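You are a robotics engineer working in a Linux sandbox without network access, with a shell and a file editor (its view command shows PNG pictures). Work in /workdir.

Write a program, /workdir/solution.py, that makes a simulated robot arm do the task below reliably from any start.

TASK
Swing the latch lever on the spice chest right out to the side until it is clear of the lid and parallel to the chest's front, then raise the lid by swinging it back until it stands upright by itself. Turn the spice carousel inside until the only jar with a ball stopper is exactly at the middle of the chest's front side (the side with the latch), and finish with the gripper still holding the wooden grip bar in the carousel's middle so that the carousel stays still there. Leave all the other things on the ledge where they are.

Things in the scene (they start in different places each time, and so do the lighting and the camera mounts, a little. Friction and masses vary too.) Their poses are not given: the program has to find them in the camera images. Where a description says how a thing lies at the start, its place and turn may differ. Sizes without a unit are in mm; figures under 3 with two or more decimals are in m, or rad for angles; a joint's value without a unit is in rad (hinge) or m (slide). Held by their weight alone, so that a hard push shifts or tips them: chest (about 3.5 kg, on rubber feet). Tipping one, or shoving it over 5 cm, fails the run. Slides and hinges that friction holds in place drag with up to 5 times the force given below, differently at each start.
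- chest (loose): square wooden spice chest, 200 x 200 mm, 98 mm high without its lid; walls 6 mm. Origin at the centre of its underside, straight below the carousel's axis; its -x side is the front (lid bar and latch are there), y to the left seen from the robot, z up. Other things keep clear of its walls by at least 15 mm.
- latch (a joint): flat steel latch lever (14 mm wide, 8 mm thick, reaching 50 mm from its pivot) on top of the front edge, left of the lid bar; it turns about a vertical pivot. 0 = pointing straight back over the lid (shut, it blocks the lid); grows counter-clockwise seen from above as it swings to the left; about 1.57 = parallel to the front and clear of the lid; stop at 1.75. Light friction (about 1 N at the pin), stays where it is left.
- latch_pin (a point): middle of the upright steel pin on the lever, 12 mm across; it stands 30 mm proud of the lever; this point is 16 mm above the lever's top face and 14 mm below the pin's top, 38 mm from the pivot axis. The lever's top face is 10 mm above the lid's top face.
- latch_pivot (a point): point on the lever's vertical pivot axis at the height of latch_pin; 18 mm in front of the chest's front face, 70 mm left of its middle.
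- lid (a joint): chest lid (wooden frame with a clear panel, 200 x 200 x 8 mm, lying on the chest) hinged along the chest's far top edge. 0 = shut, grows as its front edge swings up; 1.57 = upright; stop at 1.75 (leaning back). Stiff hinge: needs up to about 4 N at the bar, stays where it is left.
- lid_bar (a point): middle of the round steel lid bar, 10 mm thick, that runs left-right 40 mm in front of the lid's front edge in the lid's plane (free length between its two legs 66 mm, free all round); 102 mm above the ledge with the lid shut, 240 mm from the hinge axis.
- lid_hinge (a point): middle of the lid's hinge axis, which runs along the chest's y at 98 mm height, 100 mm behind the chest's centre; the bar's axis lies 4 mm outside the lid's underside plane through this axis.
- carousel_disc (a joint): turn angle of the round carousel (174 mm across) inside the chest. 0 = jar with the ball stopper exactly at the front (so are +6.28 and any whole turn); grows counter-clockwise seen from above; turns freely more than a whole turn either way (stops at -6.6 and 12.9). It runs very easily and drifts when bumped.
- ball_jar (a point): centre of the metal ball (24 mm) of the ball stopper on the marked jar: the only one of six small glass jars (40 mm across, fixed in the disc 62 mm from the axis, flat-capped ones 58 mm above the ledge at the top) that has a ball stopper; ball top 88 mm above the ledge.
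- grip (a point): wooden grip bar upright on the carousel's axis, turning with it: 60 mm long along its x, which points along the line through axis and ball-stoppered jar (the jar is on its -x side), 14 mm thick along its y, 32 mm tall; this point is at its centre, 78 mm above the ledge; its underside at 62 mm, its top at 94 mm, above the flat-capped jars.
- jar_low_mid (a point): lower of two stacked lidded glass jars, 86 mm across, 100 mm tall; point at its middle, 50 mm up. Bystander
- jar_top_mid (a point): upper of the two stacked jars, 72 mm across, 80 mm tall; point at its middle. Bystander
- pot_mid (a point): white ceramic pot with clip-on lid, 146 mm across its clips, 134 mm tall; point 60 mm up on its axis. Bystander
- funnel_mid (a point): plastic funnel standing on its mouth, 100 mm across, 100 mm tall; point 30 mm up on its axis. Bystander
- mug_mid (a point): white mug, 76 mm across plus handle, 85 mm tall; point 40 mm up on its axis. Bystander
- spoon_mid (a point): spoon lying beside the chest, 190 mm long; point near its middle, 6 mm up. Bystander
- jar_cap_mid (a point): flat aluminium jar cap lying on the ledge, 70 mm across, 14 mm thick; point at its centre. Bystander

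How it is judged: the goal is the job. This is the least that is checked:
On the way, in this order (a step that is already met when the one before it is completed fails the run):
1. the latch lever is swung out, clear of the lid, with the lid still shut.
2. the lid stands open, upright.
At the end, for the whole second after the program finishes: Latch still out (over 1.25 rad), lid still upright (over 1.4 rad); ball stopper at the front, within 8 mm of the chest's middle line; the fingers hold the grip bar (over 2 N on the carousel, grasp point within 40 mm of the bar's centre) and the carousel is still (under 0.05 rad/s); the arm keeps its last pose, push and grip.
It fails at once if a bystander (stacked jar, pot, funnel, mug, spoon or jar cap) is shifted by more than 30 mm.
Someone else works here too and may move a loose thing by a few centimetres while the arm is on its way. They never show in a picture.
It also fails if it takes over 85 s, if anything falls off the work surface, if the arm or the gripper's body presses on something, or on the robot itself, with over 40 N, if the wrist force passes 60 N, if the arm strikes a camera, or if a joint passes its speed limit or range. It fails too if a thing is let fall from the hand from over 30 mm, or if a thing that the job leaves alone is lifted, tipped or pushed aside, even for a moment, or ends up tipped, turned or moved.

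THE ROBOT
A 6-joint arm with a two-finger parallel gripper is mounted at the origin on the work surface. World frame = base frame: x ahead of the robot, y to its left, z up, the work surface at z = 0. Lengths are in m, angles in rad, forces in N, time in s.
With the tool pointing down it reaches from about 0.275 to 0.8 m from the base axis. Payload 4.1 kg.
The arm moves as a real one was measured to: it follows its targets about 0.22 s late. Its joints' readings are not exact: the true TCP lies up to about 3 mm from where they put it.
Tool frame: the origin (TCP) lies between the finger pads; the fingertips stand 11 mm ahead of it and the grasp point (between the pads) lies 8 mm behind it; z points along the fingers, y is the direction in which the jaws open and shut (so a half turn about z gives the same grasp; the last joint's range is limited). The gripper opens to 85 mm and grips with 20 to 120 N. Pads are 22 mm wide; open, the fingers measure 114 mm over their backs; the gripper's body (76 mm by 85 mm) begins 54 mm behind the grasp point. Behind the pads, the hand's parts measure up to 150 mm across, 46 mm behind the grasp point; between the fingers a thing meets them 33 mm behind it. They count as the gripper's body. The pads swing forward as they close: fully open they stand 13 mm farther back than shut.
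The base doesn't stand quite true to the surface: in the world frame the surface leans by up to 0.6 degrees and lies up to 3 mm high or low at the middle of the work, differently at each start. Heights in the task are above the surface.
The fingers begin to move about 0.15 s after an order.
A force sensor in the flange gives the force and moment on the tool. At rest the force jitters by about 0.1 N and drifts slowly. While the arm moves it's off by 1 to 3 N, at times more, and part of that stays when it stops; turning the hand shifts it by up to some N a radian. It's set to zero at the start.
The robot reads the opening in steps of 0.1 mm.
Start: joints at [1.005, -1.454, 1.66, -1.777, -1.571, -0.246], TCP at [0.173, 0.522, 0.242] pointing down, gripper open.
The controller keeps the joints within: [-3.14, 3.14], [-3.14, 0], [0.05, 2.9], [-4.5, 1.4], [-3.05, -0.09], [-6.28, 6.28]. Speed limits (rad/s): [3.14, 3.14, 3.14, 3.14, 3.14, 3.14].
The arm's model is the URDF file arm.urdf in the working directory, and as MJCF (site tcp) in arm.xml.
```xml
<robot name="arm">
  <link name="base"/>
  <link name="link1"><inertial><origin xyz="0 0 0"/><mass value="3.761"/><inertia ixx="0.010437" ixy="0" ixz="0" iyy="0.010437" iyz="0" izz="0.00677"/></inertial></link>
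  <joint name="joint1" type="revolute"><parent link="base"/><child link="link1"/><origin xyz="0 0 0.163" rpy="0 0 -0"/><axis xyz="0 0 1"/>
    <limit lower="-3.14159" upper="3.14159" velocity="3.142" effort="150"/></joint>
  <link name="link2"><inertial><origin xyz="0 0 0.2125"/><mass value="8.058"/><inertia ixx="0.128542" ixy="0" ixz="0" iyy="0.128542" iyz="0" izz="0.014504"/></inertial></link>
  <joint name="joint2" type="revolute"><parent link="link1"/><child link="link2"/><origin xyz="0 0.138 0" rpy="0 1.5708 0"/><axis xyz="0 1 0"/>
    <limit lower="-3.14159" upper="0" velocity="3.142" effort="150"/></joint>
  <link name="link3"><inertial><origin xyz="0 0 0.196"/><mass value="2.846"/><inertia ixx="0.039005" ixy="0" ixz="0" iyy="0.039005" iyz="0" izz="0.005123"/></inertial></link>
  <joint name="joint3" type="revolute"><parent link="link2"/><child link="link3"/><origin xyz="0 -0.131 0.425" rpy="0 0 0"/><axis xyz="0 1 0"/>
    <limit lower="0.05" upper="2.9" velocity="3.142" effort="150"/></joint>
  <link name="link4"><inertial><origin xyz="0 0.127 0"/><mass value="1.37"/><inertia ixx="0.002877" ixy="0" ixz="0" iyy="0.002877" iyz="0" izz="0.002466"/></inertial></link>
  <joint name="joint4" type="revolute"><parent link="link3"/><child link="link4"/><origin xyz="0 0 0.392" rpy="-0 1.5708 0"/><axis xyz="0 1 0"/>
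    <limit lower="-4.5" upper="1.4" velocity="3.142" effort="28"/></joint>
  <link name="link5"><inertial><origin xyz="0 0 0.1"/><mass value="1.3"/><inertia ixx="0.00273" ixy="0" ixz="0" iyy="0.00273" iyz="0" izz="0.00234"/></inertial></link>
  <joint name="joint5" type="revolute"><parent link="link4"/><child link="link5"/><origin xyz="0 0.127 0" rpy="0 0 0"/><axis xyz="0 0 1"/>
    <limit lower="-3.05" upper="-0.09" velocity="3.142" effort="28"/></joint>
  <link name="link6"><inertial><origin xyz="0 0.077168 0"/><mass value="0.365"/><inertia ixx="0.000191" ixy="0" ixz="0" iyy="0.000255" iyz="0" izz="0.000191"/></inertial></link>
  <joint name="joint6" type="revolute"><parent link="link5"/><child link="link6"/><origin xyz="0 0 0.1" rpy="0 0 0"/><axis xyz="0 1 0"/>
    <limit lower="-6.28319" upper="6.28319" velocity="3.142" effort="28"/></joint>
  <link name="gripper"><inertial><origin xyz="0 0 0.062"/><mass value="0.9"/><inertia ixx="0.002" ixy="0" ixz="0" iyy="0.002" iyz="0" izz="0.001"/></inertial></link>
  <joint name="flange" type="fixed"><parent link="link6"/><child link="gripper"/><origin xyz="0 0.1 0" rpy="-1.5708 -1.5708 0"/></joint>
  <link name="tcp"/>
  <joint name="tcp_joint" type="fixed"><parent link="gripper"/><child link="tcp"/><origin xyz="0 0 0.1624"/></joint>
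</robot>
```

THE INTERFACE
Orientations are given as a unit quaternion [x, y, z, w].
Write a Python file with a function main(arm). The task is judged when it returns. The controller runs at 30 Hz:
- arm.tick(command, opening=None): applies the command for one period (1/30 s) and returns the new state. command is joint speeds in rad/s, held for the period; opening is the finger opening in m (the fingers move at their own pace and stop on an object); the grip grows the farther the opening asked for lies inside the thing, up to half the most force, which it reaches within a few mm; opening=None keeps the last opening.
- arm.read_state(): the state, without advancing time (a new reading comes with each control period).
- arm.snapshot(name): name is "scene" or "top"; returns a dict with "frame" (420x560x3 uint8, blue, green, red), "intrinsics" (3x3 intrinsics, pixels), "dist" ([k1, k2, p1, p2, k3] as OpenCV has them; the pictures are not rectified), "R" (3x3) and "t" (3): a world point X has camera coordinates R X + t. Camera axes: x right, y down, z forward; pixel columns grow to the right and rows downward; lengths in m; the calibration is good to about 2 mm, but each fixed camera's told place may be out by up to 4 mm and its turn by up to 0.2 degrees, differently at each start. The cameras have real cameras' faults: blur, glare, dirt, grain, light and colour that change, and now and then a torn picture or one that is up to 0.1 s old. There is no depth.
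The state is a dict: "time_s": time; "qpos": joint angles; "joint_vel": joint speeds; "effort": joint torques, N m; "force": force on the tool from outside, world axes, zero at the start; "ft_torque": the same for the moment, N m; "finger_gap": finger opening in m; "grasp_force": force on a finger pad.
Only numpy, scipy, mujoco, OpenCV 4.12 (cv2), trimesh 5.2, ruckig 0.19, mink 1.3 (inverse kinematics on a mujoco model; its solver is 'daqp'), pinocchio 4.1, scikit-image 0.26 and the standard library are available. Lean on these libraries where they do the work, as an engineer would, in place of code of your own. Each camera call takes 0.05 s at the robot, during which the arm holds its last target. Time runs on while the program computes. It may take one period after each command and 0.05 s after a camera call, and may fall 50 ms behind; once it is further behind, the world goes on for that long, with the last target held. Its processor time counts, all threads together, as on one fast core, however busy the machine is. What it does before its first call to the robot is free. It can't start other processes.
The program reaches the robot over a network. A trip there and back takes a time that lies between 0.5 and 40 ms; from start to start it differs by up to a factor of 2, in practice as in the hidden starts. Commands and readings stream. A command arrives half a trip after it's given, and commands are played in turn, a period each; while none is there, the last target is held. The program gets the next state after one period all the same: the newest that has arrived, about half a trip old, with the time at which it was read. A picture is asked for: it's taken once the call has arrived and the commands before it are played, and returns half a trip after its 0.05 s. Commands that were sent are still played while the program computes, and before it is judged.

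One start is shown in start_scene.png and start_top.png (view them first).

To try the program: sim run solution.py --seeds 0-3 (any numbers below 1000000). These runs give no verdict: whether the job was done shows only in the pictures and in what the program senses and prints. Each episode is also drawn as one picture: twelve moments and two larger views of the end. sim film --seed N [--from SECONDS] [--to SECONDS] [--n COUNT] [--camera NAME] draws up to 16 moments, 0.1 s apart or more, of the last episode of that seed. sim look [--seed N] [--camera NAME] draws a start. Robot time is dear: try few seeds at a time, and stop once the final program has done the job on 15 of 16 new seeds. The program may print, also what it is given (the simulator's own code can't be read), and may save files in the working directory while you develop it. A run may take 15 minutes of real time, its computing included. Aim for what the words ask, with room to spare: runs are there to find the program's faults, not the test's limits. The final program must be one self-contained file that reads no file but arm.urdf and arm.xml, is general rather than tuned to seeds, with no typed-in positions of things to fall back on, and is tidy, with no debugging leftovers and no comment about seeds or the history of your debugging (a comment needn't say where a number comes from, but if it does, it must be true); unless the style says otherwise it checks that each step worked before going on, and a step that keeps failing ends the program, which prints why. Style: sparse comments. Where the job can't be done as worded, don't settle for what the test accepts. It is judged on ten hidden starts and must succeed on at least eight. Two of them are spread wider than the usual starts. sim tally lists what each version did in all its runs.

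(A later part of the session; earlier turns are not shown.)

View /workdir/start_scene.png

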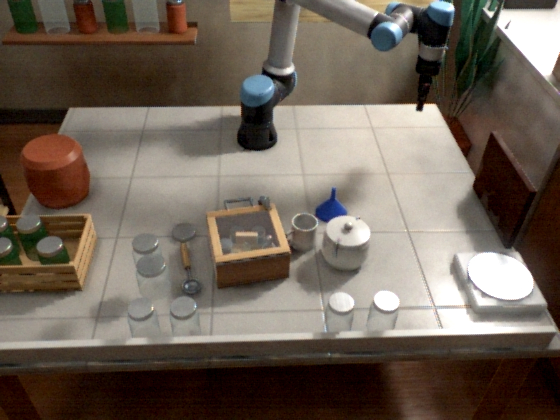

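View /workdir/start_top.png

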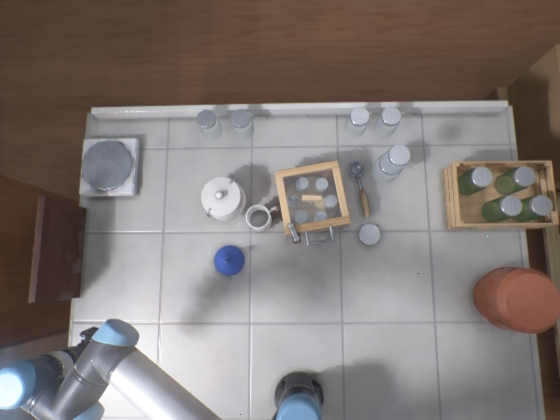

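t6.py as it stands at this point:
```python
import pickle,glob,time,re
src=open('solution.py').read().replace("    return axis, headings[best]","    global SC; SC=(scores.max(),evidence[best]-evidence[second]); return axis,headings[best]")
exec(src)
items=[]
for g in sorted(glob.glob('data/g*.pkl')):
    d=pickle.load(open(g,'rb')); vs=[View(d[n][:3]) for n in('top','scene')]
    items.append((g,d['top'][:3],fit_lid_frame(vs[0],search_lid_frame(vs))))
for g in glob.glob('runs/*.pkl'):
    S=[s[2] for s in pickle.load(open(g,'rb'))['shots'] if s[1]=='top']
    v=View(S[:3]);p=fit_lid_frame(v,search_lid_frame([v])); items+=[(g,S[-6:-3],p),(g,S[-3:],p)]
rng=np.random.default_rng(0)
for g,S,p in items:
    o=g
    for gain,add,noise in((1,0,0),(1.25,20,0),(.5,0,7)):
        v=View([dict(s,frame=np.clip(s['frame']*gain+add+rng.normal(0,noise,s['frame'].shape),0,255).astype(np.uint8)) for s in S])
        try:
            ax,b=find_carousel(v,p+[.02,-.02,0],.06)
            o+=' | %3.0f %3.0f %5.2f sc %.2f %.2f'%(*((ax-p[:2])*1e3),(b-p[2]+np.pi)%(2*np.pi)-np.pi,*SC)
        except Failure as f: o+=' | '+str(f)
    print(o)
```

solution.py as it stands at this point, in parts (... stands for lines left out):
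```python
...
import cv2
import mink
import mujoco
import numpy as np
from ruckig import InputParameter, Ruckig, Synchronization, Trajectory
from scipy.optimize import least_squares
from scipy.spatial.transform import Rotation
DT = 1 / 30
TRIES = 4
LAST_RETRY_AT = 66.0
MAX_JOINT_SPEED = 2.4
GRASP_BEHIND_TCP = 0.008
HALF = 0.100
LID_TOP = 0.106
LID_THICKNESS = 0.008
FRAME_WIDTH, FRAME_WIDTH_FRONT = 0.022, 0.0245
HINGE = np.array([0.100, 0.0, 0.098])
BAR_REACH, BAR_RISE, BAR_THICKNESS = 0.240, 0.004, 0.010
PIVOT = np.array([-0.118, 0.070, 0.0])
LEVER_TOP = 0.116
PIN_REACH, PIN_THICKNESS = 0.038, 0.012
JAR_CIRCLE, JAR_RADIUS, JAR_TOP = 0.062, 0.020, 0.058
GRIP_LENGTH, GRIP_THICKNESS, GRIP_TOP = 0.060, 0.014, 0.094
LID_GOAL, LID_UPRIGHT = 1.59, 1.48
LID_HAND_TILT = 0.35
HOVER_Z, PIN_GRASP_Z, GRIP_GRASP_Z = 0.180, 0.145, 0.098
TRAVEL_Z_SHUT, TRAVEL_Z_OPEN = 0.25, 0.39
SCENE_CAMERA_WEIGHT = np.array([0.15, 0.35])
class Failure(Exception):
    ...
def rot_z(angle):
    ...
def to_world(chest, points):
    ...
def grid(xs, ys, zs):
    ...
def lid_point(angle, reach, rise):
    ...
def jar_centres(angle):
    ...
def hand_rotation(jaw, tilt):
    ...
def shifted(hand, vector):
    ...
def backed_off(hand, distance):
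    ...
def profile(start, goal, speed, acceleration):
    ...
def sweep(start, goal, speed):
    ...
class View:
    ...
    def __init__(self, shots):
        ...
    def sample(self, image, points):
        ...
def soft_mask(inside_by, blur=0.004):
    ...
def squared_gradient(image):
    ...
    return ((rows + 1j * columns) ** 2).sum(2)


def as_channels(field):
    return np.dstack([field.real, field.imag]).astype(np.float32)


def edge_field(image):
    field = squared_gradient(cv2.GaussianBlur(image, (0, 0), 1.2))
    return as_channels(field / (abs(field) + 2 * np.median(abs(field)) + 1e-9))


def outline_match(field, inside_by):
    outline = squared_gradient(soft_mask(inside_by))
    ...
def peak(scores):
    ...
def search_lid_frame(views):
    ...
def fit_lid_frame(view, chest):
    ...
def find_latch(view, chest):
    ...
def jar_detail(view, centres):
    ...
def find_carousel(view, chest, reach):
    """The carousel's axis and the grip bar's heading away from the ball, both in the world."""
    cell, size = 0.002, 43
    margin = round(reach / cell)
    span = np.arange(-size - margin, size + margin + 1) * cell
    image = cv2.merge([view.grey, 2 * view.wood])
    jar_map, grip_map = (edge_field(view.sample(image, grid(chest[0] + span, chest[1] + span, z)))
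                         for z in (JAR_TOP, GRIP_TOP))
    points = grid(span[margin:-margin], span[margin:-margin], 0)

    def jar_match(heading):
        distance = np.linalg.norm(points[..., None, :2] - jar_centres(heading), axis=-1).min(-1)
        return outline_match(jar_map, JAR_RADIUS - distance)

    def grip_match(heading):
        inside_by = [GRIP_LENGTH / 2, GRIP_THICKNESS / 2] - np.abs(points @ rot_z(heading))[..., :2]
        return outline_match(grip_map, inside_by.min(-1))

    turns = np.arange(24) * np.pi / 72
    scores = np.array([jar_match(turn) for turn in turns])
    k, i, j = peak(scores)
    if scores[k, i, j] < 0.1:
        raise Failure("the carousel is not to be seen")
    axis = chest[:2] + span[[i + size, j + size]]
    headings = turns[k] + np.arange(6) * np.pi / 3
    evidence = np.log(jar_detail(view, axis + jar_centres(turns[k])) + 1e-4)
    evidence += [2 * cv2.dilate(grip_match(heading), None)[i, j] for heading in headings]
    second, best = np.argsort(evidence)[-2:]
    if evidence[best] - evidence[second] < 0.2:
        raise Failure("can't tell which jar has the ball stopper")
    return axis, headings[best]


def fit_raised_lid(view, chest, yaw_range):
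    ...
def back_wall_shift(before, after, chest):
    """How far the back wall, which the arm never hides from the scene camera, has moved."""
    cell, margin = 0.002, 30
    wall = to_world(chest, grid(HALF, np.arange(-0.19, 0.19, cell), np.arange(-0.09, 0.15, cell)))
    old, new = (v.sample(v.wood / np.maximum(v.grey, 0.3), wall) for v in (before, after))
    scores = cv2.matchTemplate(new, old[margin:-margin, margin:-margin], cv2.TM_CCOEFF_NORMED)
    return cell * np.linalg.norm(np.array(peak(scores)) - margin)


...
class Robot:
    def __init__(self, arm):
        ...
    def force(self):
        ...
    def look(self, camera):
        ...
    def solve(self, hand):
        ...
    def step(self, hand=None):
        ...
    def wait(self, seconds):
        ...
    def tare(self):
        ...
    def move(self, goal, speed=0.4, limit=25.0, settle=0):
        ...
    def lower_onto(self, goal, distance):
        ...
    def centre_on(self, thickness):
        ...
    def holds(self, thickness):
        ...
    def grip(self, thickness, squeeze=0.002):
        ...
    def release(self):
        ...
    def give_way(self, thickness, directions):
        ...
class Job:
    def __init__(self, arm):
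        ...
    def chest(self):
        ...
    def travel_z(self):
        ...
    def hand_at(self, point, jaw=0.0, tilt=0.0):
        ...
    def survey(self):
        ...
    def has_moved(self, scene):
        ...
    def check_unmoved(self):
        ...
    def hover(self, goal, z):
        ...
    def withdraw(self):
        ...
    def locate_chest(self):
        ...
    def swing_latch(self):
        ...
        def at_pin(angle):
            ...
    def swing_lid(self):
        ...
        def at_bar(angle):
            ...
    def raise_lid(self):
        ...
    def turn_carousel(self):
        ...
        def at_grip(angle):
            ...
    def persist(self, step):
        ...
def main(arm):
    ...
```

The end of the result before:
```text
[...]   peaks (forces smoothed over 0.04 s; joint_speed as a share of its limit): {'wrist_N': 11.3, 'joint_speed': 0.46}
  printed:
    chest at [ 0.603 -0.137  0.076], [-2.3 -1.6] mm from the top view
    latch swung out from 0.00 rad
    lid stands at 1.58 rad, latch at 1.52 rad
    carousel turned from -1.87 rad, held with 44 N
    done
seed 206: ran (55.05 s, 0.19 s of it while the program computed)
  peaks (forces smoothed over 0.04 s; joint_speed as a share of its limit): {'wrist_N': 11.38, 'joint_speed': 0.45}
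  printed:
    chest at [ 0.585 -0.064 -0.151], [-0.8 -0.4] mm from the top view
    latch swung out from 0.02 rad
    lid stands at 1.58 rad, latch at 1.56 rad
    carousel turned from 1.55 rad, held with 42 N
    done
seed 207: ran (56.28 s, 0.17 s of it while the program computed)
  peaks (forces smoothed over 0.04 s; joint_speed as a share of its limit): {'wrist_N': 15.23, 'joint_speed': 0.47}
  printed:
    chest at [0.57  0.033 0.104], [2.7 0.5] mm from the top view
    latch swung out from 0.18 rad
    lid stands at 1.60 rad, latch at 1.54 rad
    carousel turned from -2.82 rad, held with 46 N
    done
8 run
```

```bash
cd /workdir; sim film --seed 202 --from 0 --to 28 --n 8 --camera scene; sim film --seed 202 --from 0 --to 26.5 --n 2 --camera top; ls -t pics | head -3; sim tally | tail -4
```

```text
picture: /workdir/pics/part_0_202.png
picture: /workdir/pics/part_1_202.png
part_1_202.png
part_0_202.png
film_41_207.png
version 7, dev2.py: 1 runs, on seeds 7; peak wrist force 56 N, highest fall 0 mm, largest shift of a thing to be left alone 0 mm
version 8, dev2.py: 1 runs, on seeds 7; peak wrist force 30 N, highest fall 0 mm, largest shift of a thing to be left alone 0 mm
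version 9, solution.py: 4 runs, on seeds 100-103; peak wrist force 14 N, highest fall 0 mm, largest shift of a thing to be left alone 0 mm
version 10, solution.py as it stands: 8 runs, on seeds 200-207; peak wrist force 15 N, highest fall 0 mm, largest shift of a thing to be left alone 0 mm
```

View /workdir/pics/part_0_202.png

View /workdir/pics/part_1_202.png

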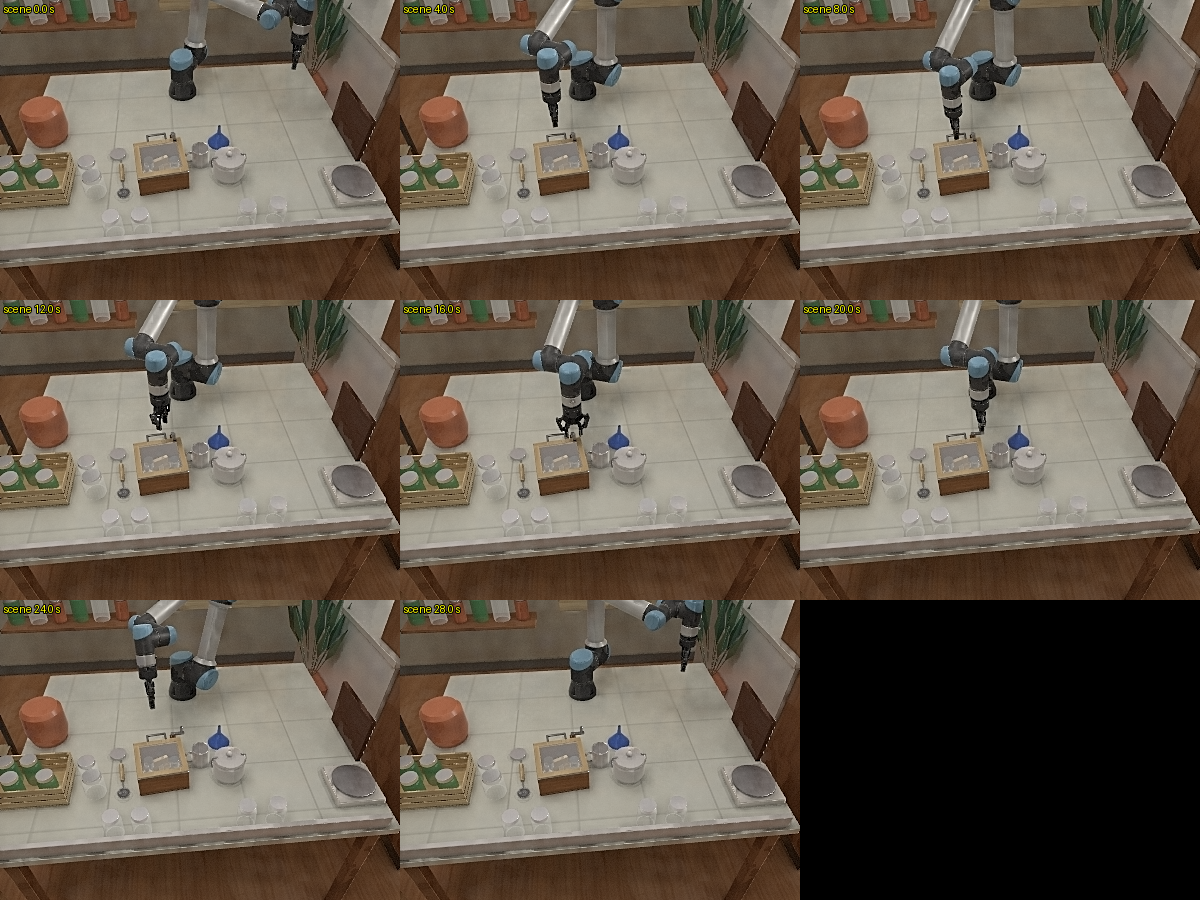

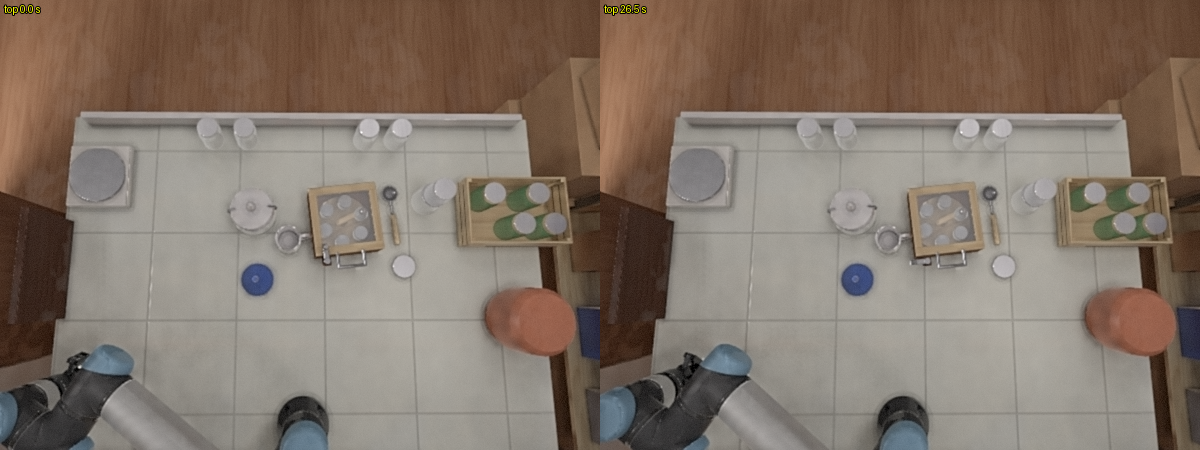

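```bash
cd /workdir; cat > inj2.py <<'E'

Job.withdraw=lambda s: (_ for _ in ()).throw(SystemExit)
_b=back_wall_shift
def back_wall_shift(*a):
    r=_b(*a); print('wall',r); return r
E
cat solution.py wrap.py inj2.py > dev2.py; sim run dev2.py --seeds 202 | tee out.txt; k=$(grep -o 'log [0-9]*' out.txt | cut -c5-); cat > t7.py <<E
from solution import *
import pickle
D=pickle.load(open('runs/$k.pkl','rb'))['shots']
S=[s[2] for s in D if s[1]=='scene'];T=View([s[2] for s in D if s[1]=='top'][:3]);p=fit_lid_frame(T,search_lid_frame([T]))
wall = to_world(p, grid(HALF, np.arange(-0.19, 0.19, .002), np.arange(.15,-0.09, -.002)))
rows=[]
for i in range(0,len(S),3):
    v=View(S[i:i+3]); r=[v.sample(s['frame'],wall) for s in S[i:i+3]]+[cv2.cvtColor(np.clip(v.sample(v.wood/np.maximum(v.grey,.3),wall)*150+50,0,255).astype(np.uint8),8)]
    rows.append(np.hstack([x.transpose(1,0,2) for x in r]))
cv2.imwrite('o.png',cv2.resize(np.vstack(rows),None,fx=2,fy=2))
E
python3 t7.py
```

View /workdir/o.png

```text
seed 202: stopped at 35.86 s: the program stopped with an error, or used up its computing time (35.86 s, 0.07 s of it while the program computed)
  peaks (forces smoothed over 0.04 s; joint_speed as a share of its limit): {'wrist_N': 7.45, 'joint_speed': 0.47}
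  printed:
    wall 0.00447213595499958
      shift [0.3 0.  0. ]
    wall 0.00447213595499958
    chest at [ 0.59  -0.125  0.11 ], [-1.5 -0.8] mm from the top view
    wall 0.00447213595499958
    latch swung out from 0.00 rad
    wall 0.00447213595499958
      shift [0. 0. 0.]
    log 7480
seed 202 drawn, picture: /workdir/pics/film_42_202.png
1 run
```

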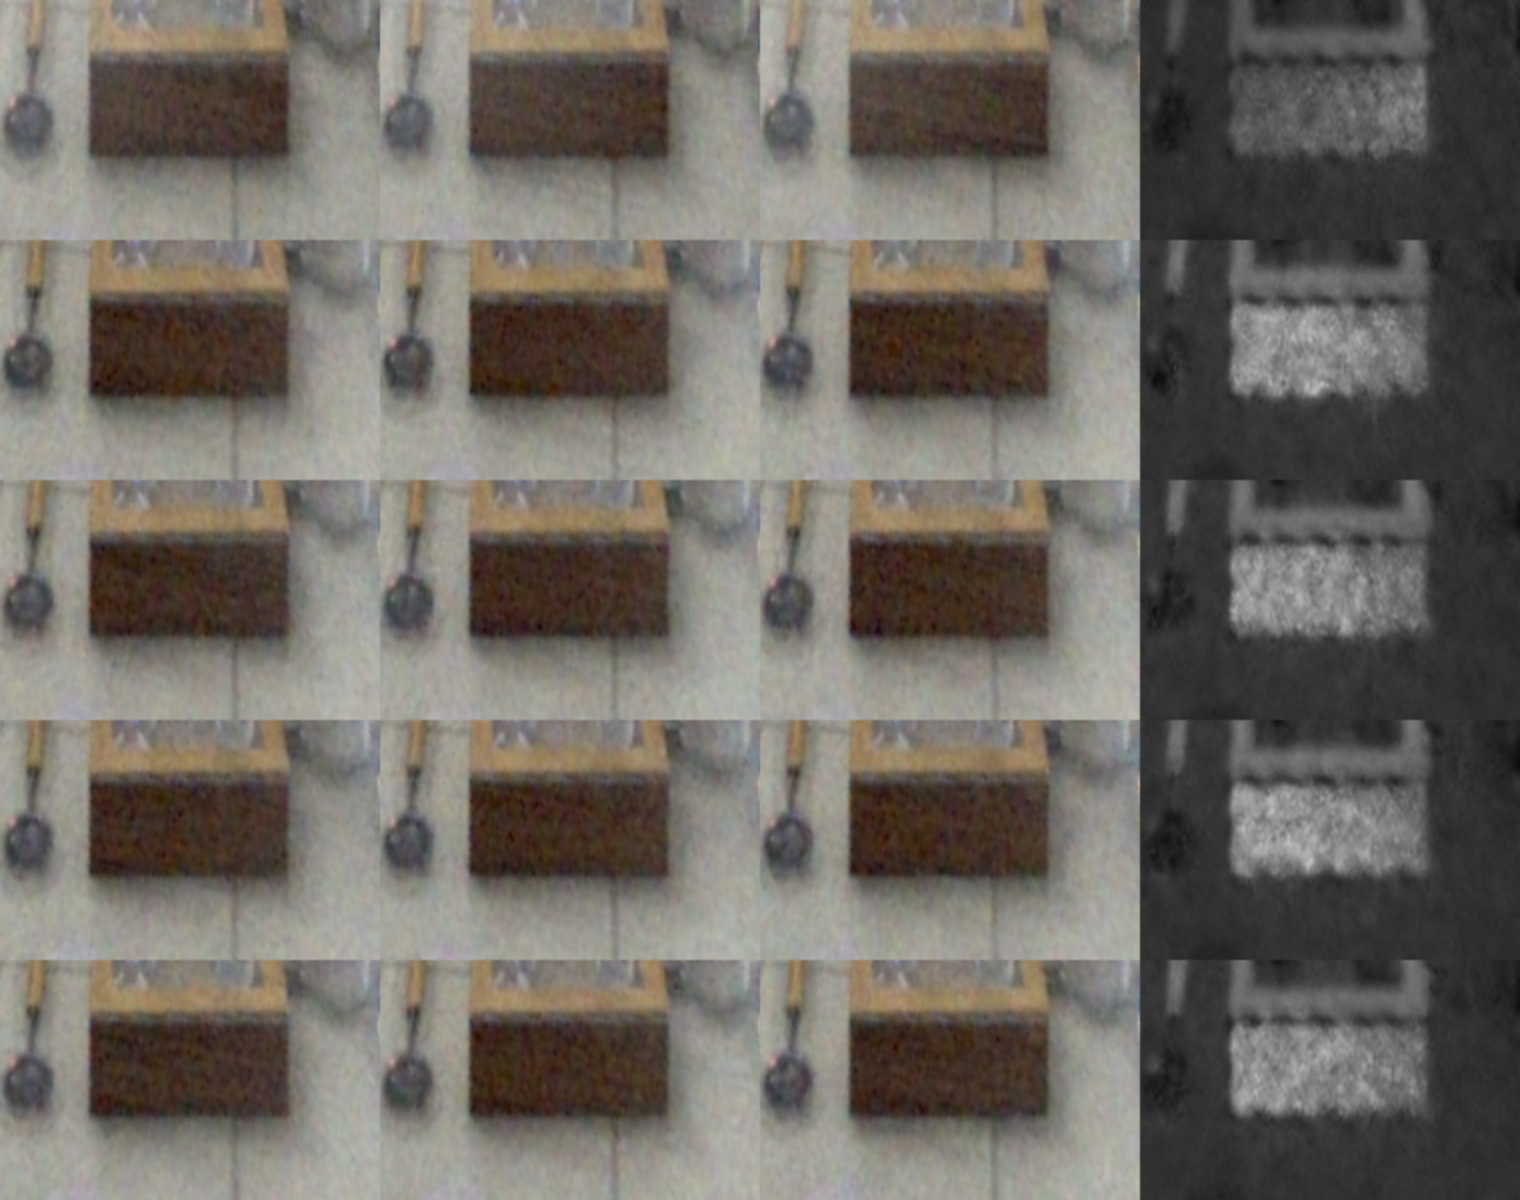

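```bash
cd /workdir; python3 - <<'E'
s=open('solution.py').read()
def R(a,b):
    global s
    assert s.count(a)==1,a
    s=s.replace(a,b)
R("np.arange(-0.19, 0.19, cell), np.arange(-0.09, 0.15, cell)","np.arange(-0.18, 0.18, cell), np.arange(-0.08, 0.14, cell)")
R("(v.sample(v.wood / np.maximum(v.grey, 0.3), wall) for v in (before, after))","(edge_field(v, wall) for v in (before, after))")
R("margin:-margin], cv2.TM_CCOEFF_NORMED)\n    return cell","margin:-margin], cv2.TM_CCORR_NORMED)\n    return cell")
R("""def edge_field(image):
""","""def edge_field(view, points):
    image = view.sample(cv2.merge([view.grey, 2 * view.wood]), points)
""")
R("""    image = cv2.merge([view.grey, 2 * view.wood])
    jar_map, grip_map = (edge_field(view.sample(image, grid(chest[0] + span, chest[1] + span, z)))
                         for z in (JAR_TOP, GRIP_TOP))""","""    jar_map, grip_map = (edge_field(view, grid(chest[0] + span, chest[1] + span, z)) for z in (JAR_TOP, GRIP_TOP))""")
open('solution.py','w').write(s)
E
cat > t8.py <<'E'
from solution import *
import pickle,glob
np.set_printoptions(linewidth=200,precision=0,suppress=True)
G=np.dstack(np.meshgrid(np.arange(560.),np.arange(420.))).astype(np.float32)
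for g in glob.glob('runs/*.pkl'):
    D=pickle.load(open(g,'rb'))['shots']
    S=[s[2] for s in D if s[1]=='scene'];T=View([s[2] for s in D if s[1]=='top'][:3]);p=fit_lid_frame(T,search_lid_frame([T]))
    V=[View(S[i:i+3]) for i in range(0,len(S),3)]
    o=[]
    for d in([.02,0,0],[-.012,0,0],[0,.012,0],[.02,-.03,0]):
        v=V[1];P=to_world(p,grid([-.1,.1],[-.1,.1],[0,.106]).reshape(1,-1,3));a=v.sample(G,P)[0];b=v.sample(G,P+d)[0];sh=(b-a).mean(0)
        m=lambda x:cv2.dilate(cv2.fillConvexPoly(np.zeros((420,560),np.uint8),cv2.convexHull(x.round().astype(np.int32)),255),None)
        fr=[]
        for s in S[3:6]:
            f=cv2.inpaint(s['frame'],cv2.dilate(m(a),None),3,cv2.INPAINT_TELEA);w=cv2.warpAffine(s['frame'],np.float32([[1,0,sh[0]],[0,1,sh[1]]]),(560,420));f[m(b)>0]=w[m(b)>0];fr.append(dict(s,frame=f))
        o.append(back_wall_shift(V[0],View(fr),p))
    print(g,np.array([back_wall_shift(V[0],v,p) for v in V[1:]])*1e3,'moved',np.array(o)*1e3)
E
python3 t8.py; python3 t6.py | awk '{print $1,$5,$8}' | head -20 | paste - - - -
```

```text
runs/17325.pkl [2. 0. 0.] moved [20. 14. 12. 34.]
runs/40852.pkl [0. 0. 0. 0. 0. 0. 0. 0.] moved [20. 14. 12. 34.]
runs/38192.pkl [0. 0. 0.] moved [20. 14. 15. 30.]
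runs/24520.pkl [0. 0. 0. 0. 0. 0. 0. 0.] moved [20. 14. 13. 41.]
runs/23515.pkl [0. 0. 0. 0. 0.] moved [22. 14. 12. 31.]
runs/7480.pkl [2. 0. 0. 0.] moved [22. 14. 12. 35.]
runs/26656.pkl [0. 0. 0. 0. 0. 0. 0. 0.] moved [20. 14. 13. 40.]
runs/29594.pkl [0. 0. 0. 0. 0. 0. 0. 0.] moved [22. 14. 12. 34.]
runs/35565.pkl [0. 0. 0. 0. 0. 0. 0. 0.] moved [22. 12. 12. 32.]
runs/5791.pkl [0. 0. 0. 0. 0. 0. 0. 0. 0. 0. 0. 0.] moved [22. 14. 12. 32.]
runs/4376.pkl [0. 0. 0. 0. 0. 0. 2. 0.] moved [22. 12. 12. 33.]
runs/4712.pkl [0. 0. 0. 0. 0. 0. 0. 0.] moved [20. 12. 13. 41.]
data/g0.pkl -1.05 1.55	data/g1.pkl -1.79 1.86	data/g12339.pkl 1.68 2.70	data/g2.pkl -1.46 1.78
data/g23515.pkl 2.37 2.43	data/g24520.pkl -1.10 1.51	data/g26656.pkl -2.75 1.62	data/g3.pkl 1.22 2.22
data/g30982.pkl 1.89 2.38	data/g31766.pkl -2.86 2.19	data/g35565.pkl -1.69 0.60	data/g40852.pkl -1.92 0.56
data/g4376.pkl -1.87 1.43	data/g5791.pkl 1.81 2.14	data/g92697.pkl -1.21 1.03	data/g95860.pkl -2.66 2.25
runs/17325.pkl 1.22 2.20	runs/17325.pkl 1.22 2.51	runs/40852.pkl -1.92 1.06	runs/40852.pkl 0.04 2.22
Traceback (most recent call last):
  File "/workdir/t6.py", line 15, in <module>
    v=View([dict(s,frame=np.clip(s['frame']*gain+add+rng.normal(0,noise,s['frame'].shape),0,255).astype(np.uint8)) for s in S])
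  File "<string>", line 102, in __init__
  File "<string>", line 103, in <genexpr>
IndexError: list index out of range
```

```bash
cd /workdir; sim run solution.py --seeds 300-307 > a.txt; grep -v -e drawn -e printed a.txt
```

```text
seed 300: ran (53.5 s, 0.07 s of it while the program computed)
  peaks (forces smoothed over 0.04 s; joint_speed as a share of its limit): {'wrist_N': 12.46, 'joint_speed': 0.46}
    chest at [ 0.599  0.062 -0.152], [-0.  -0.3] mm from the top view
    latch swung out from 0.30 rad
    lid stands at 1.59 rad, latch at 1.56 rad
    carousel turned from 1.37 rad, held with 43 N
    done
seed 301: ran (54.87 s, 0.17 s of it while the program computed)
  peaks (forces smoothed over 0.04 s; joint_speed as a share of its limit): {'wrist_N': 9.16, 'joint_speed': 0.56}
    chest at [ 0.563 -0.138  0.234], [-1.7  3.2] mm from the top view
    latch swung out from 0.10 rad
    lid stands at 1.59 rad, latch at 1.60 rad
    carousel turned from -1.06 rad, held with 41 N
    done
seed 302: ran (55.5 s, 0.12 s of it while the program computed)
  peaks (forces smoothed over 0.04 s; joint_speed as a share of its limit): {'wrist_N': 14.3, 'joint_speed': 0.47}
    chest at [ 0.601 -0.001  0.033], [-3.6  0.9] mm from the top view
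    latch swung out from 0.24 rad
    lid stands at 1.58 rad, latch at 1.58 rad
    carousel turned from -2.17 rad, held with 43 N
    done
seed 303: ran (57.51 s, 0.12 s of it while the program computed)
  peaks (forces smoothed over 0.04 s; joint_speed as a share of its limit): {'wrist_N': 11.36, 'joint_speed': 0.48}
    chest at [ 0.607 -0.05   0.196], [-2.6 -1.4] mm from the top view
    latch swung out from 0.30 rad
    lid stands at 1.58 rad, latch at 1.56 rad
    carousel turned from -3.12 rad, held with 42 N
    done
seed 304: ran (55.34 s, 0.14 s of it while the program computed)
  peaks (forces smoothed over 0.04 s; joint_speed as a share of its limit): {'wrist_N': 12.44, 'joint_speed': 0.46}
    chest at [ 0.604 -0.04  -0.067], [-1.6 -2.7] mm from the top view
    latch swung out from 0.16 rad
    lid stands at 1.59 rad, latch at 1.54 rad
    carousel turned from 1.81 rad, held with 43 N
    done
seed 305: ran (55.35 s, 0.18 s of it while the program computed)
  peaks (forces smoothed over 0.04 s; joint_speed as a share of its limit): {'wrist_N': 14.65, 'joint_speed': 0.57}
    chest at [ 0.552  0.048 -0.259], [-0.4 -0.5] mm from the top view
    latch swung out from 0.12 rad
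    lid stands at 1.59 rad, latch at 1.54 rad
    carousel turned from 2.35 rad, held with 42 N
    done
seed 306: ran (55.53 s, 0.13 s of it while the program computed)
  peaks (forces smoothed over 0.04 s; joint_speed as a share of its limit): {'wrist_N': 12.72, 'joint_speed': 0.48}
    chest at [ 0.579 -0.037  0.005], [-2.1 -2.9] mm from the top view
    latch swung out from 0.20 rad
    lid stands at 1.59 rad, latch at 1.56 rad
    carousel turned from 1.84 rad, held with 46 N
    done
seed 307: ran (55.09 s, 0.11 s of it while the program computed)
  peaks (forces smoothed over 0.04 s; joint_speed as a share of its limit): {'wrist_N': 12.82, 'joint_speed': 0.47}
    chest at [ 0.604 -0.121  0.069], [-2.5 -1.2] mm from the top view
    latch swung out from 0.14 rad
    lid stands at 1.58 rad, latch at 1.58 rad
    carousel turned from 1.41 rad, held with 43 N
    done
8 run
```

```bash
cd /workdir; sim run solution.py --seeds 308-315 > b.txt; grep -v -e drawn -e printed b.txt; sim tally | tail -1
cat > fin.py <<'E'
import re,subprocess,cv2,numpy as np
T=open('a.txt').read()+open('b.txt').read(); ims=[]
for s in range(300,316):
    blk=T[T.index(f'seed {s}: '):]; x,y=map(float,re.search(r'chest at \[\s*(\S+)\s+(\S+)',blk).groups()); a=re.search(r'turned from (\S+)',blk).group(1)
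    f=cv2.imread(re.search(rf'seed {s} drawn, picture: (\S+)',T).group(1))
    o=subprocess.run(f'sim film --seed {s} --from 0 --to 1 --n 2 --camera top',shell=True,capture_output=True,text=True).stdout
    g=cv2.imread(o.split()[-1]); u=int(310-y*350); v=int(222-(x-.59)*350)
    c=[g[v-65:v+55,u-60:u+60],f[675+v-70:675+v+50,u-60:u+60],f[675+175:675+295,600+int(318+y*430)-60:600+int(318+y*430)+60]]
    im=cv2.resize(np.hstack(c),None,fx=2.6,fy=2.6,interpolation=cv2.INTER_CUBIC); cv2.putText(im,f'{s} {a}',(4,20),0,.7,(0,0,255),2); ims.append(im)
for k in(0,1): cv2.imwrite(f'f{k}.png',np.vstack([np.hstack(ims[i:i+2]) for i in range(8*k,8*k+8,2)]))
E
python3 fin.py
```

View /workdir/f0.png

View /workdir/f1.png

```text
seed 308: ran (55.95 s, 0.17 s of it while the program computed)
  peaks (forces smoothed over 0.04 s; joint_speed as a share of its limit): {'wrist_N': 12.81, 'joint_speed': 0.47}
    chest at [ 0.616 -0.008  0.   ], [ 0.1 -0.8] mm from the top view
    latch swung out from 0.26 rad
    lid stands at 1.58 rad, latch at 1.60 rad
    carousel turned from -2.34 rad, held with 43 N
    done
seed 309: ran (55.68 s, 0.16 s of it while the program computed)
  peaks (forces smoothed over 0.04 s; joint_speed as a share of its limit): {'wrist_N': 13.79, 'joint_speed': 0.44}
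    chest at [ 0.592  0.06  -0.214], [-5.6  2.1] mm from the top view
    latch swung out from 0.08 rad
    lid stands at 1.58 rad, latch at 1.58 rad
    carousel turned from -2.39 rad, held with 43 N
    done
seed 310: ran (55.68 s, 0.17 s of it while the program computed)
  peaks (forces smoothed over 0.04 s; joint_speed as a share of its limit): {'wrist_N': 9.84, 'joint_speed': 0.47}
    chest at [ 0.589 -0.026 -0.02 ], [-4.3 -1.4] mm from the top view
    latch swung out from 0.24 rad
    lid stands at 1.59 rad, latch at 1.56 rad
    carousel turned from -2.16 rad, held with 42 N
    done
seed 311: ran (54.53 s, 0.15 s of it while the program computed)
  peaks (forces smoothed over 0.04 s; joint_speed as a share of its limit): {'wrist_N': 13.53, 'joint_speed': 0.46}
    chest at [ 0.555 -0.045 -0.27 ], [-4.3  0.7] mm from the top view
    latch swung out from 0.24 rad
    lid stands at 1.58 rad, latch at 1.60 rad
    carousel turned from 1.49 rad, held with 45 N
    done
seed 312: ran (51.97 s, 0.15 s of it while the program computed)
  peaks (forces smoothed over 0.04 s; joint_speed as a share of its limit): {'wrist_N': 13.57, 'joint_speed': 0.5}
    chest at [0.565 0.075 0.204], [6.4 3. ] mm from the top view
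    latch swung out from 0.24 rad
    lid stands at 1.59 rad, latch at 1.54 rad
    carousel turned from 0.93 rad, held with 43 N
    done
seed 313: ran (57.45 s, 0.16 s of it while the program computed)
  peaks (forces smoothed over 0.04 s; joint_speed as a share of its limit): {'wrist_N': 11.57, 'joint_speed': 0.46}
    chest at [ 0.61  -0.073 -0.066], [-3.  -2.3] mm from the top view
    latch swung out from 0.16 rad
    lid stands at 1.57 rad, latch at 1.52 rad
    carousel turned from -2.82 rad, held with 42 N
    done
seed 314: ran (56.68 s, 0.15 s of it while the program computed)
  peaks (forces smoothed over 0.04 s; joint_speed as a share of its limit): {'wrist_N': 12.38, 'joint_speed': 0.45}
    chest at [ 0.609  0.046 -0.22 ], [ 0.4 -1.1] mm from the top view
    latch swung out from 0.16 rad
    lid stands at 1.59 rad, latch at 1.58 rad
    carousel turned from -3.14 rad, held with 43 N
    done
seed 315: ran (52.66 s, 0.15 s of it while the program computed)
  peaks (forces smoothed over 0.04 s; joint_speed as a share of its limit): {'wrist_N': 14.87, 'joint_speed': 0.63}
    chest at [0.578 0.106 0.138], [1.7 2. ] mm from the top view
    latch swung out from 0.22 rad
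    lid stands at 1.59 rad, latch at 1.62 rad
    carousel turned from -1.09 rad, held with 44 N
    done
8 run
version 12, solution.py as it stands: 16 runs, on seeds 300-315; peak wrist force 15 N, highest fall 0 mm, largest shift of a thing to be left alone 0 mm
```

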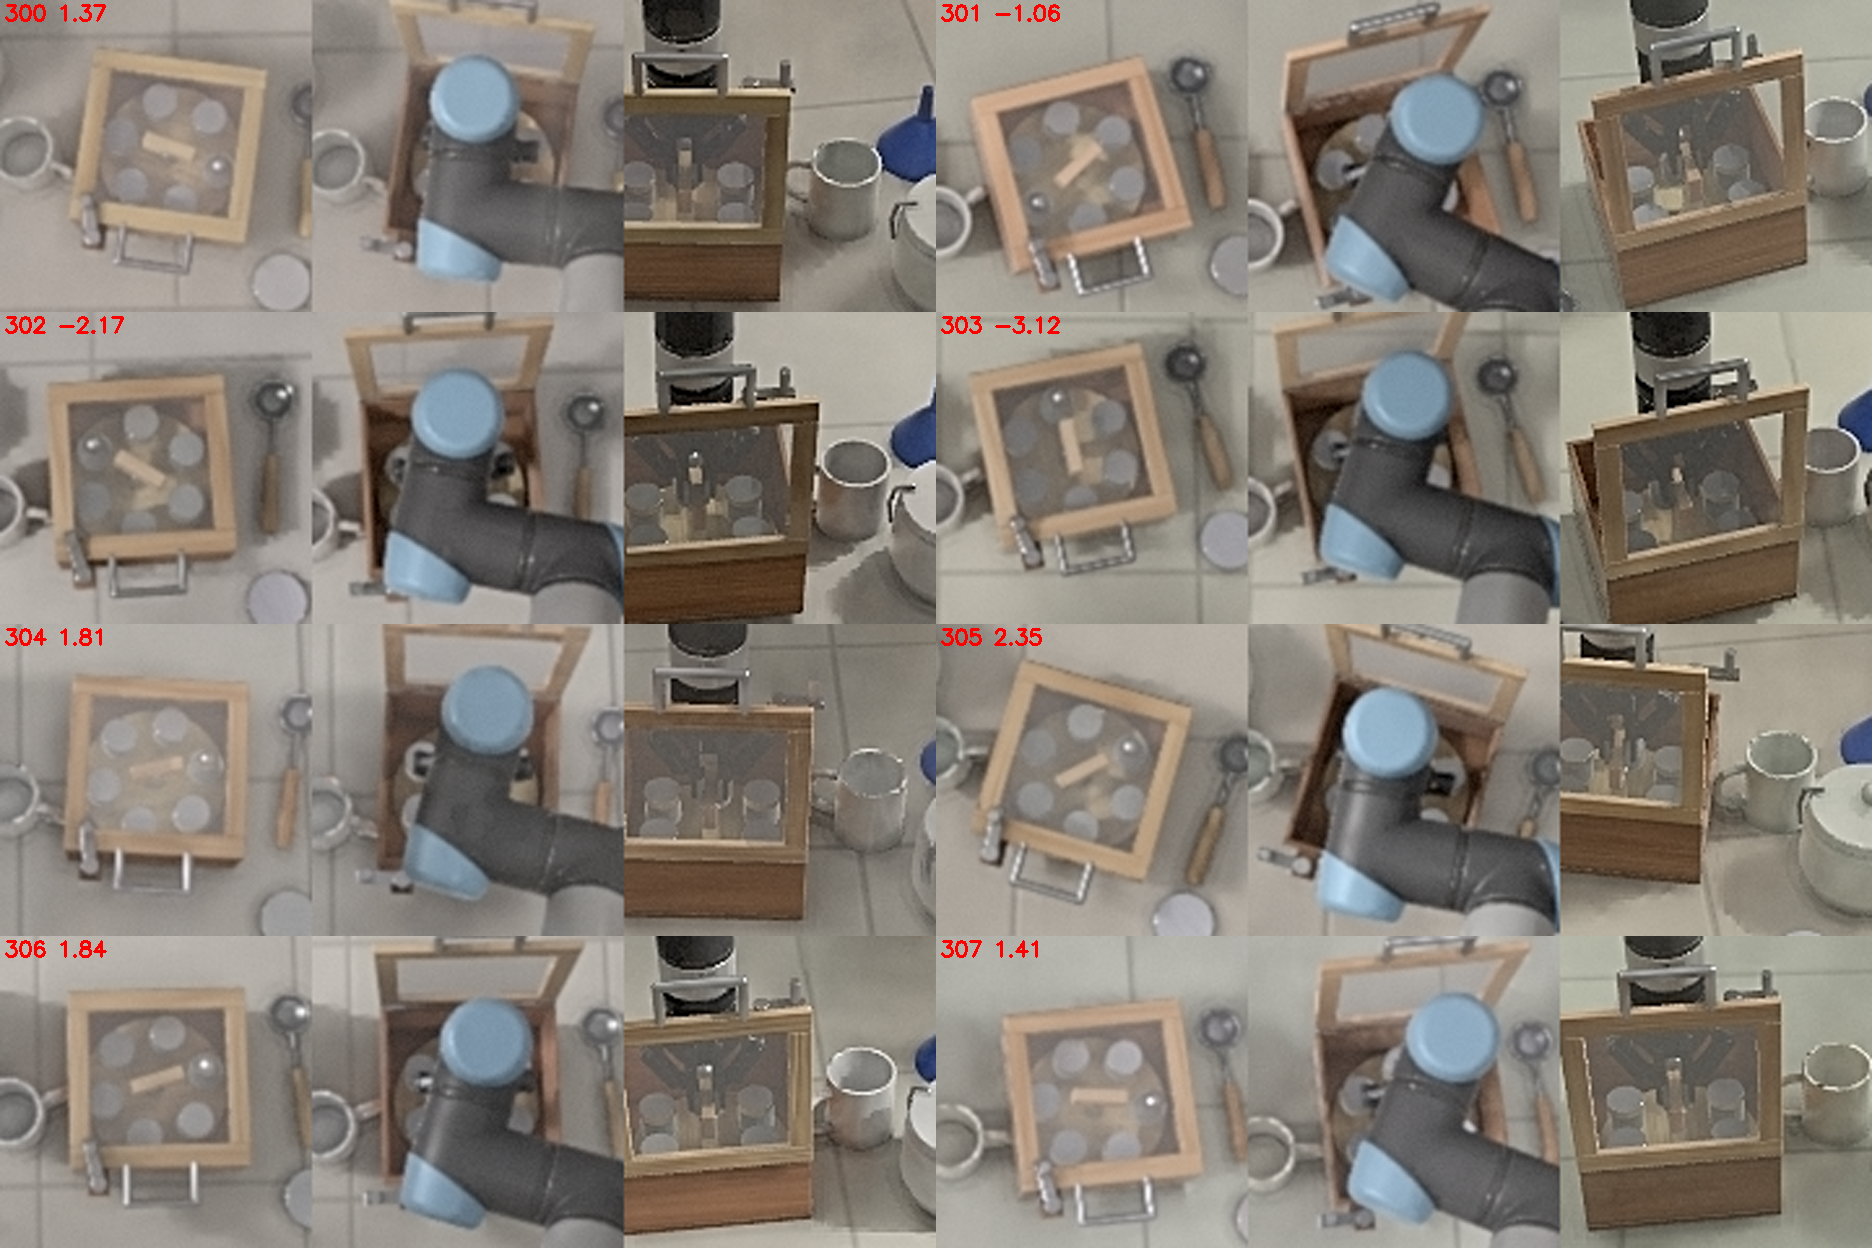

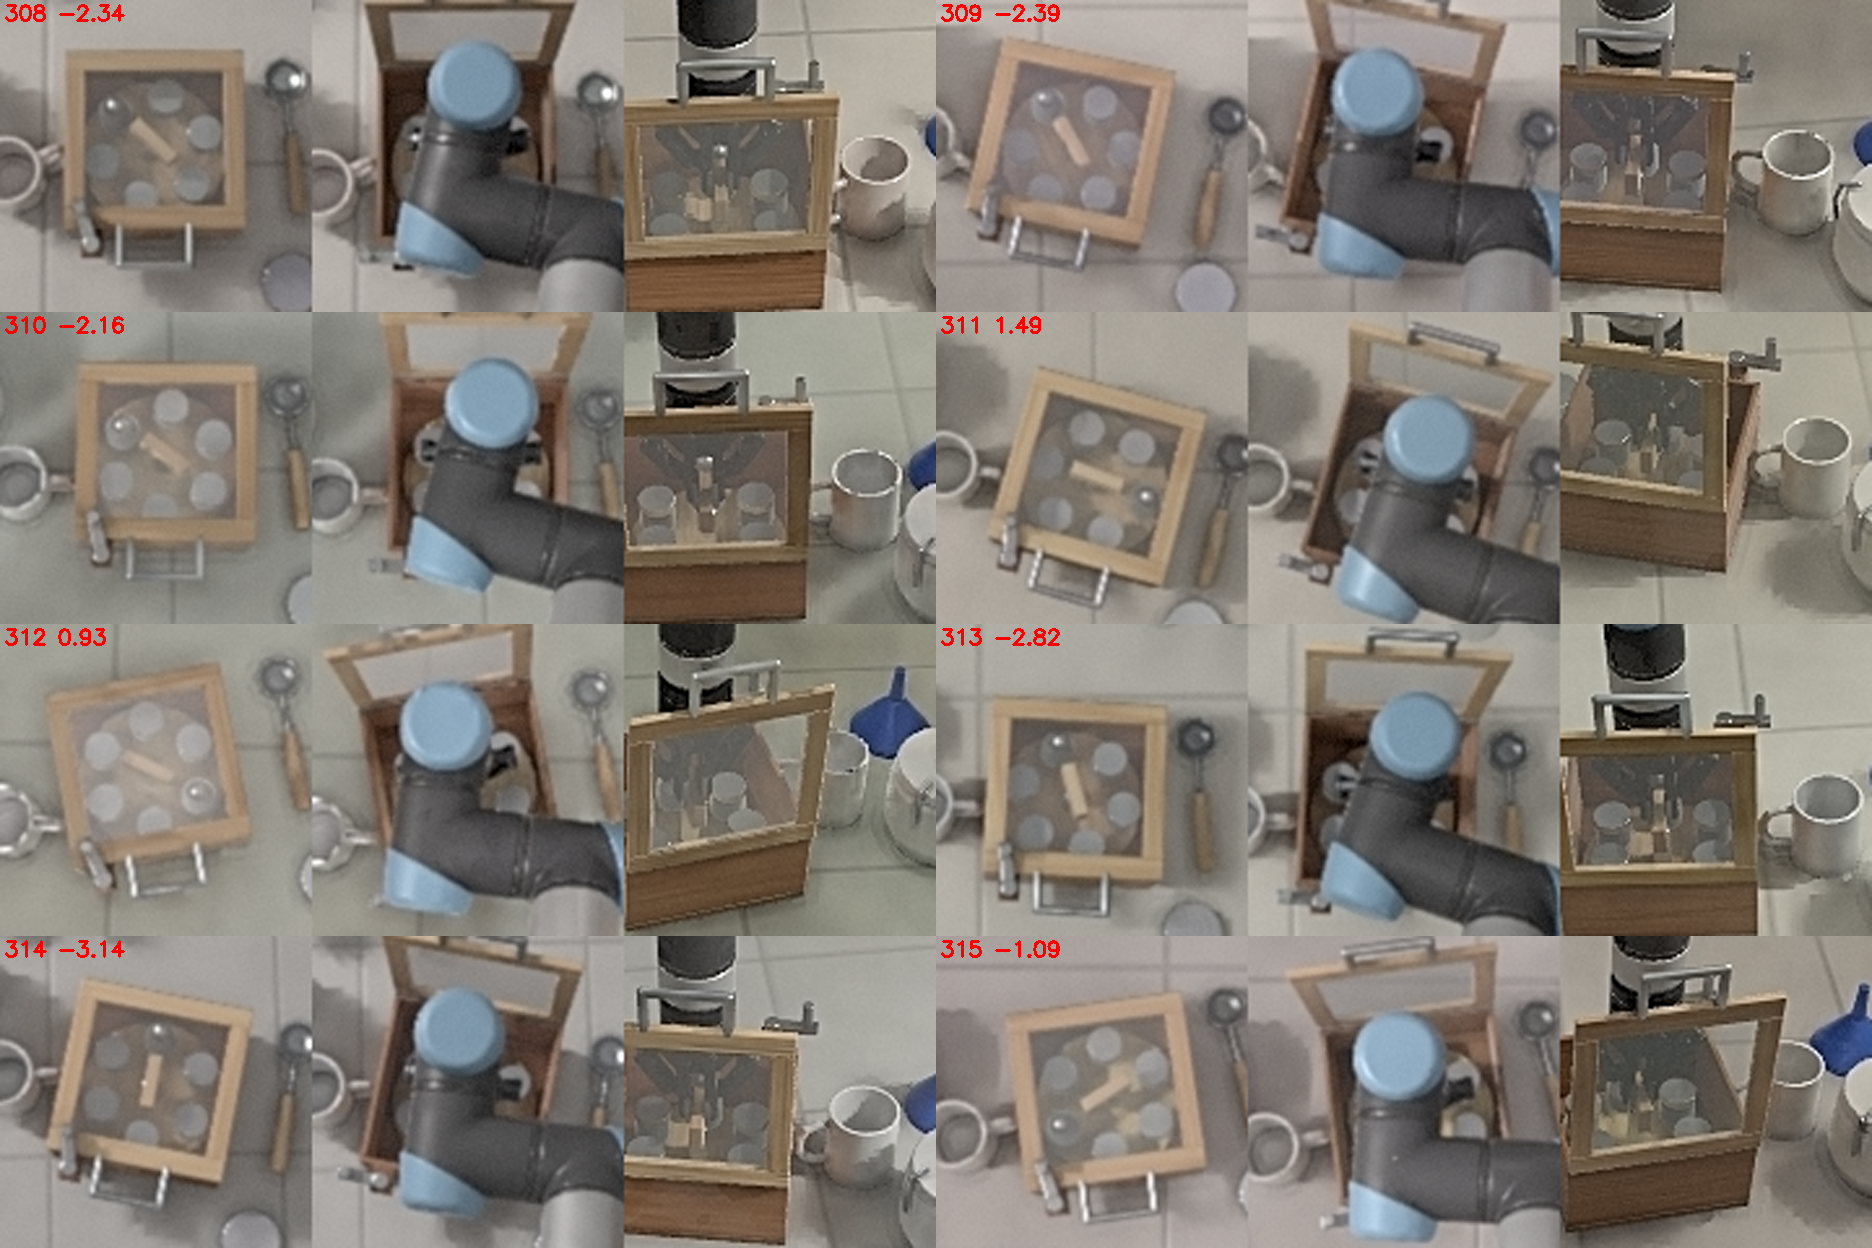

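```bash
cd /workdir; python3 - <<'E'
import re,ast
s=open('solution.py').read();t=ast.parse(s)
names={n.name for n in ast.walk(t) if isinstance(n,(ast.FunctionDef,ast.ClassDef))}|set(re.findall(r'\b[A-Z][A-Z_]{2,}\b',s))
print([n for n in names if len(re.findall(r'\b'+n+r'\b',s))<2], len(s.splitlines()), max(map(len,s.splitlines())))
E
grep -n '#' solution.py; rm -rf dev.py dev2.py exp.py mot.py per.py inj*.py t?.py v.py sh.py pl.py wrap.py grab.py fin.py o*.png f?.png *.txt data runs __pycache__; ls; sim tally | tail -1
```

```text
['TM_CCOEFF_NORMED', 'main', 'TM_CCORR', 'INTER_CUBIC', 'BORDER_REPLICATE', 'TM_CCORR_NORMED'] 568 114
43:# Geometry
96:# Vision
268:# Motion
331:                # The arm runs late, so the target has to be pulled back behind it.
381:# The job
387:        self.seen = None        # the chest's pose as the top camera has it
388:        self.correction = None  # from there to where the hand finds it
389:        self.nudge = -0.006     # where to try next if a finger lands on the lid or its bar
478:        # The pin is caged, not gripped, so that it can slide along the pads.
485:        # A pinch sets the lever parallel to the front and proves that the pin came along.
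498:            # The round bar rolls towards the fingertips as the lid turns.
540:        # Pads that lie flat on the bar hold it square to the jaws.
arm.urdf
arm.xml
pics
solution.py
start_scene.png
start_top.png
version 12, solution.py as it stands: 16 runs, on seeds 300-315; peak wrist force 15 N, highest fall 0 mm, largest shift of a thing to be left alone 0 mm
```

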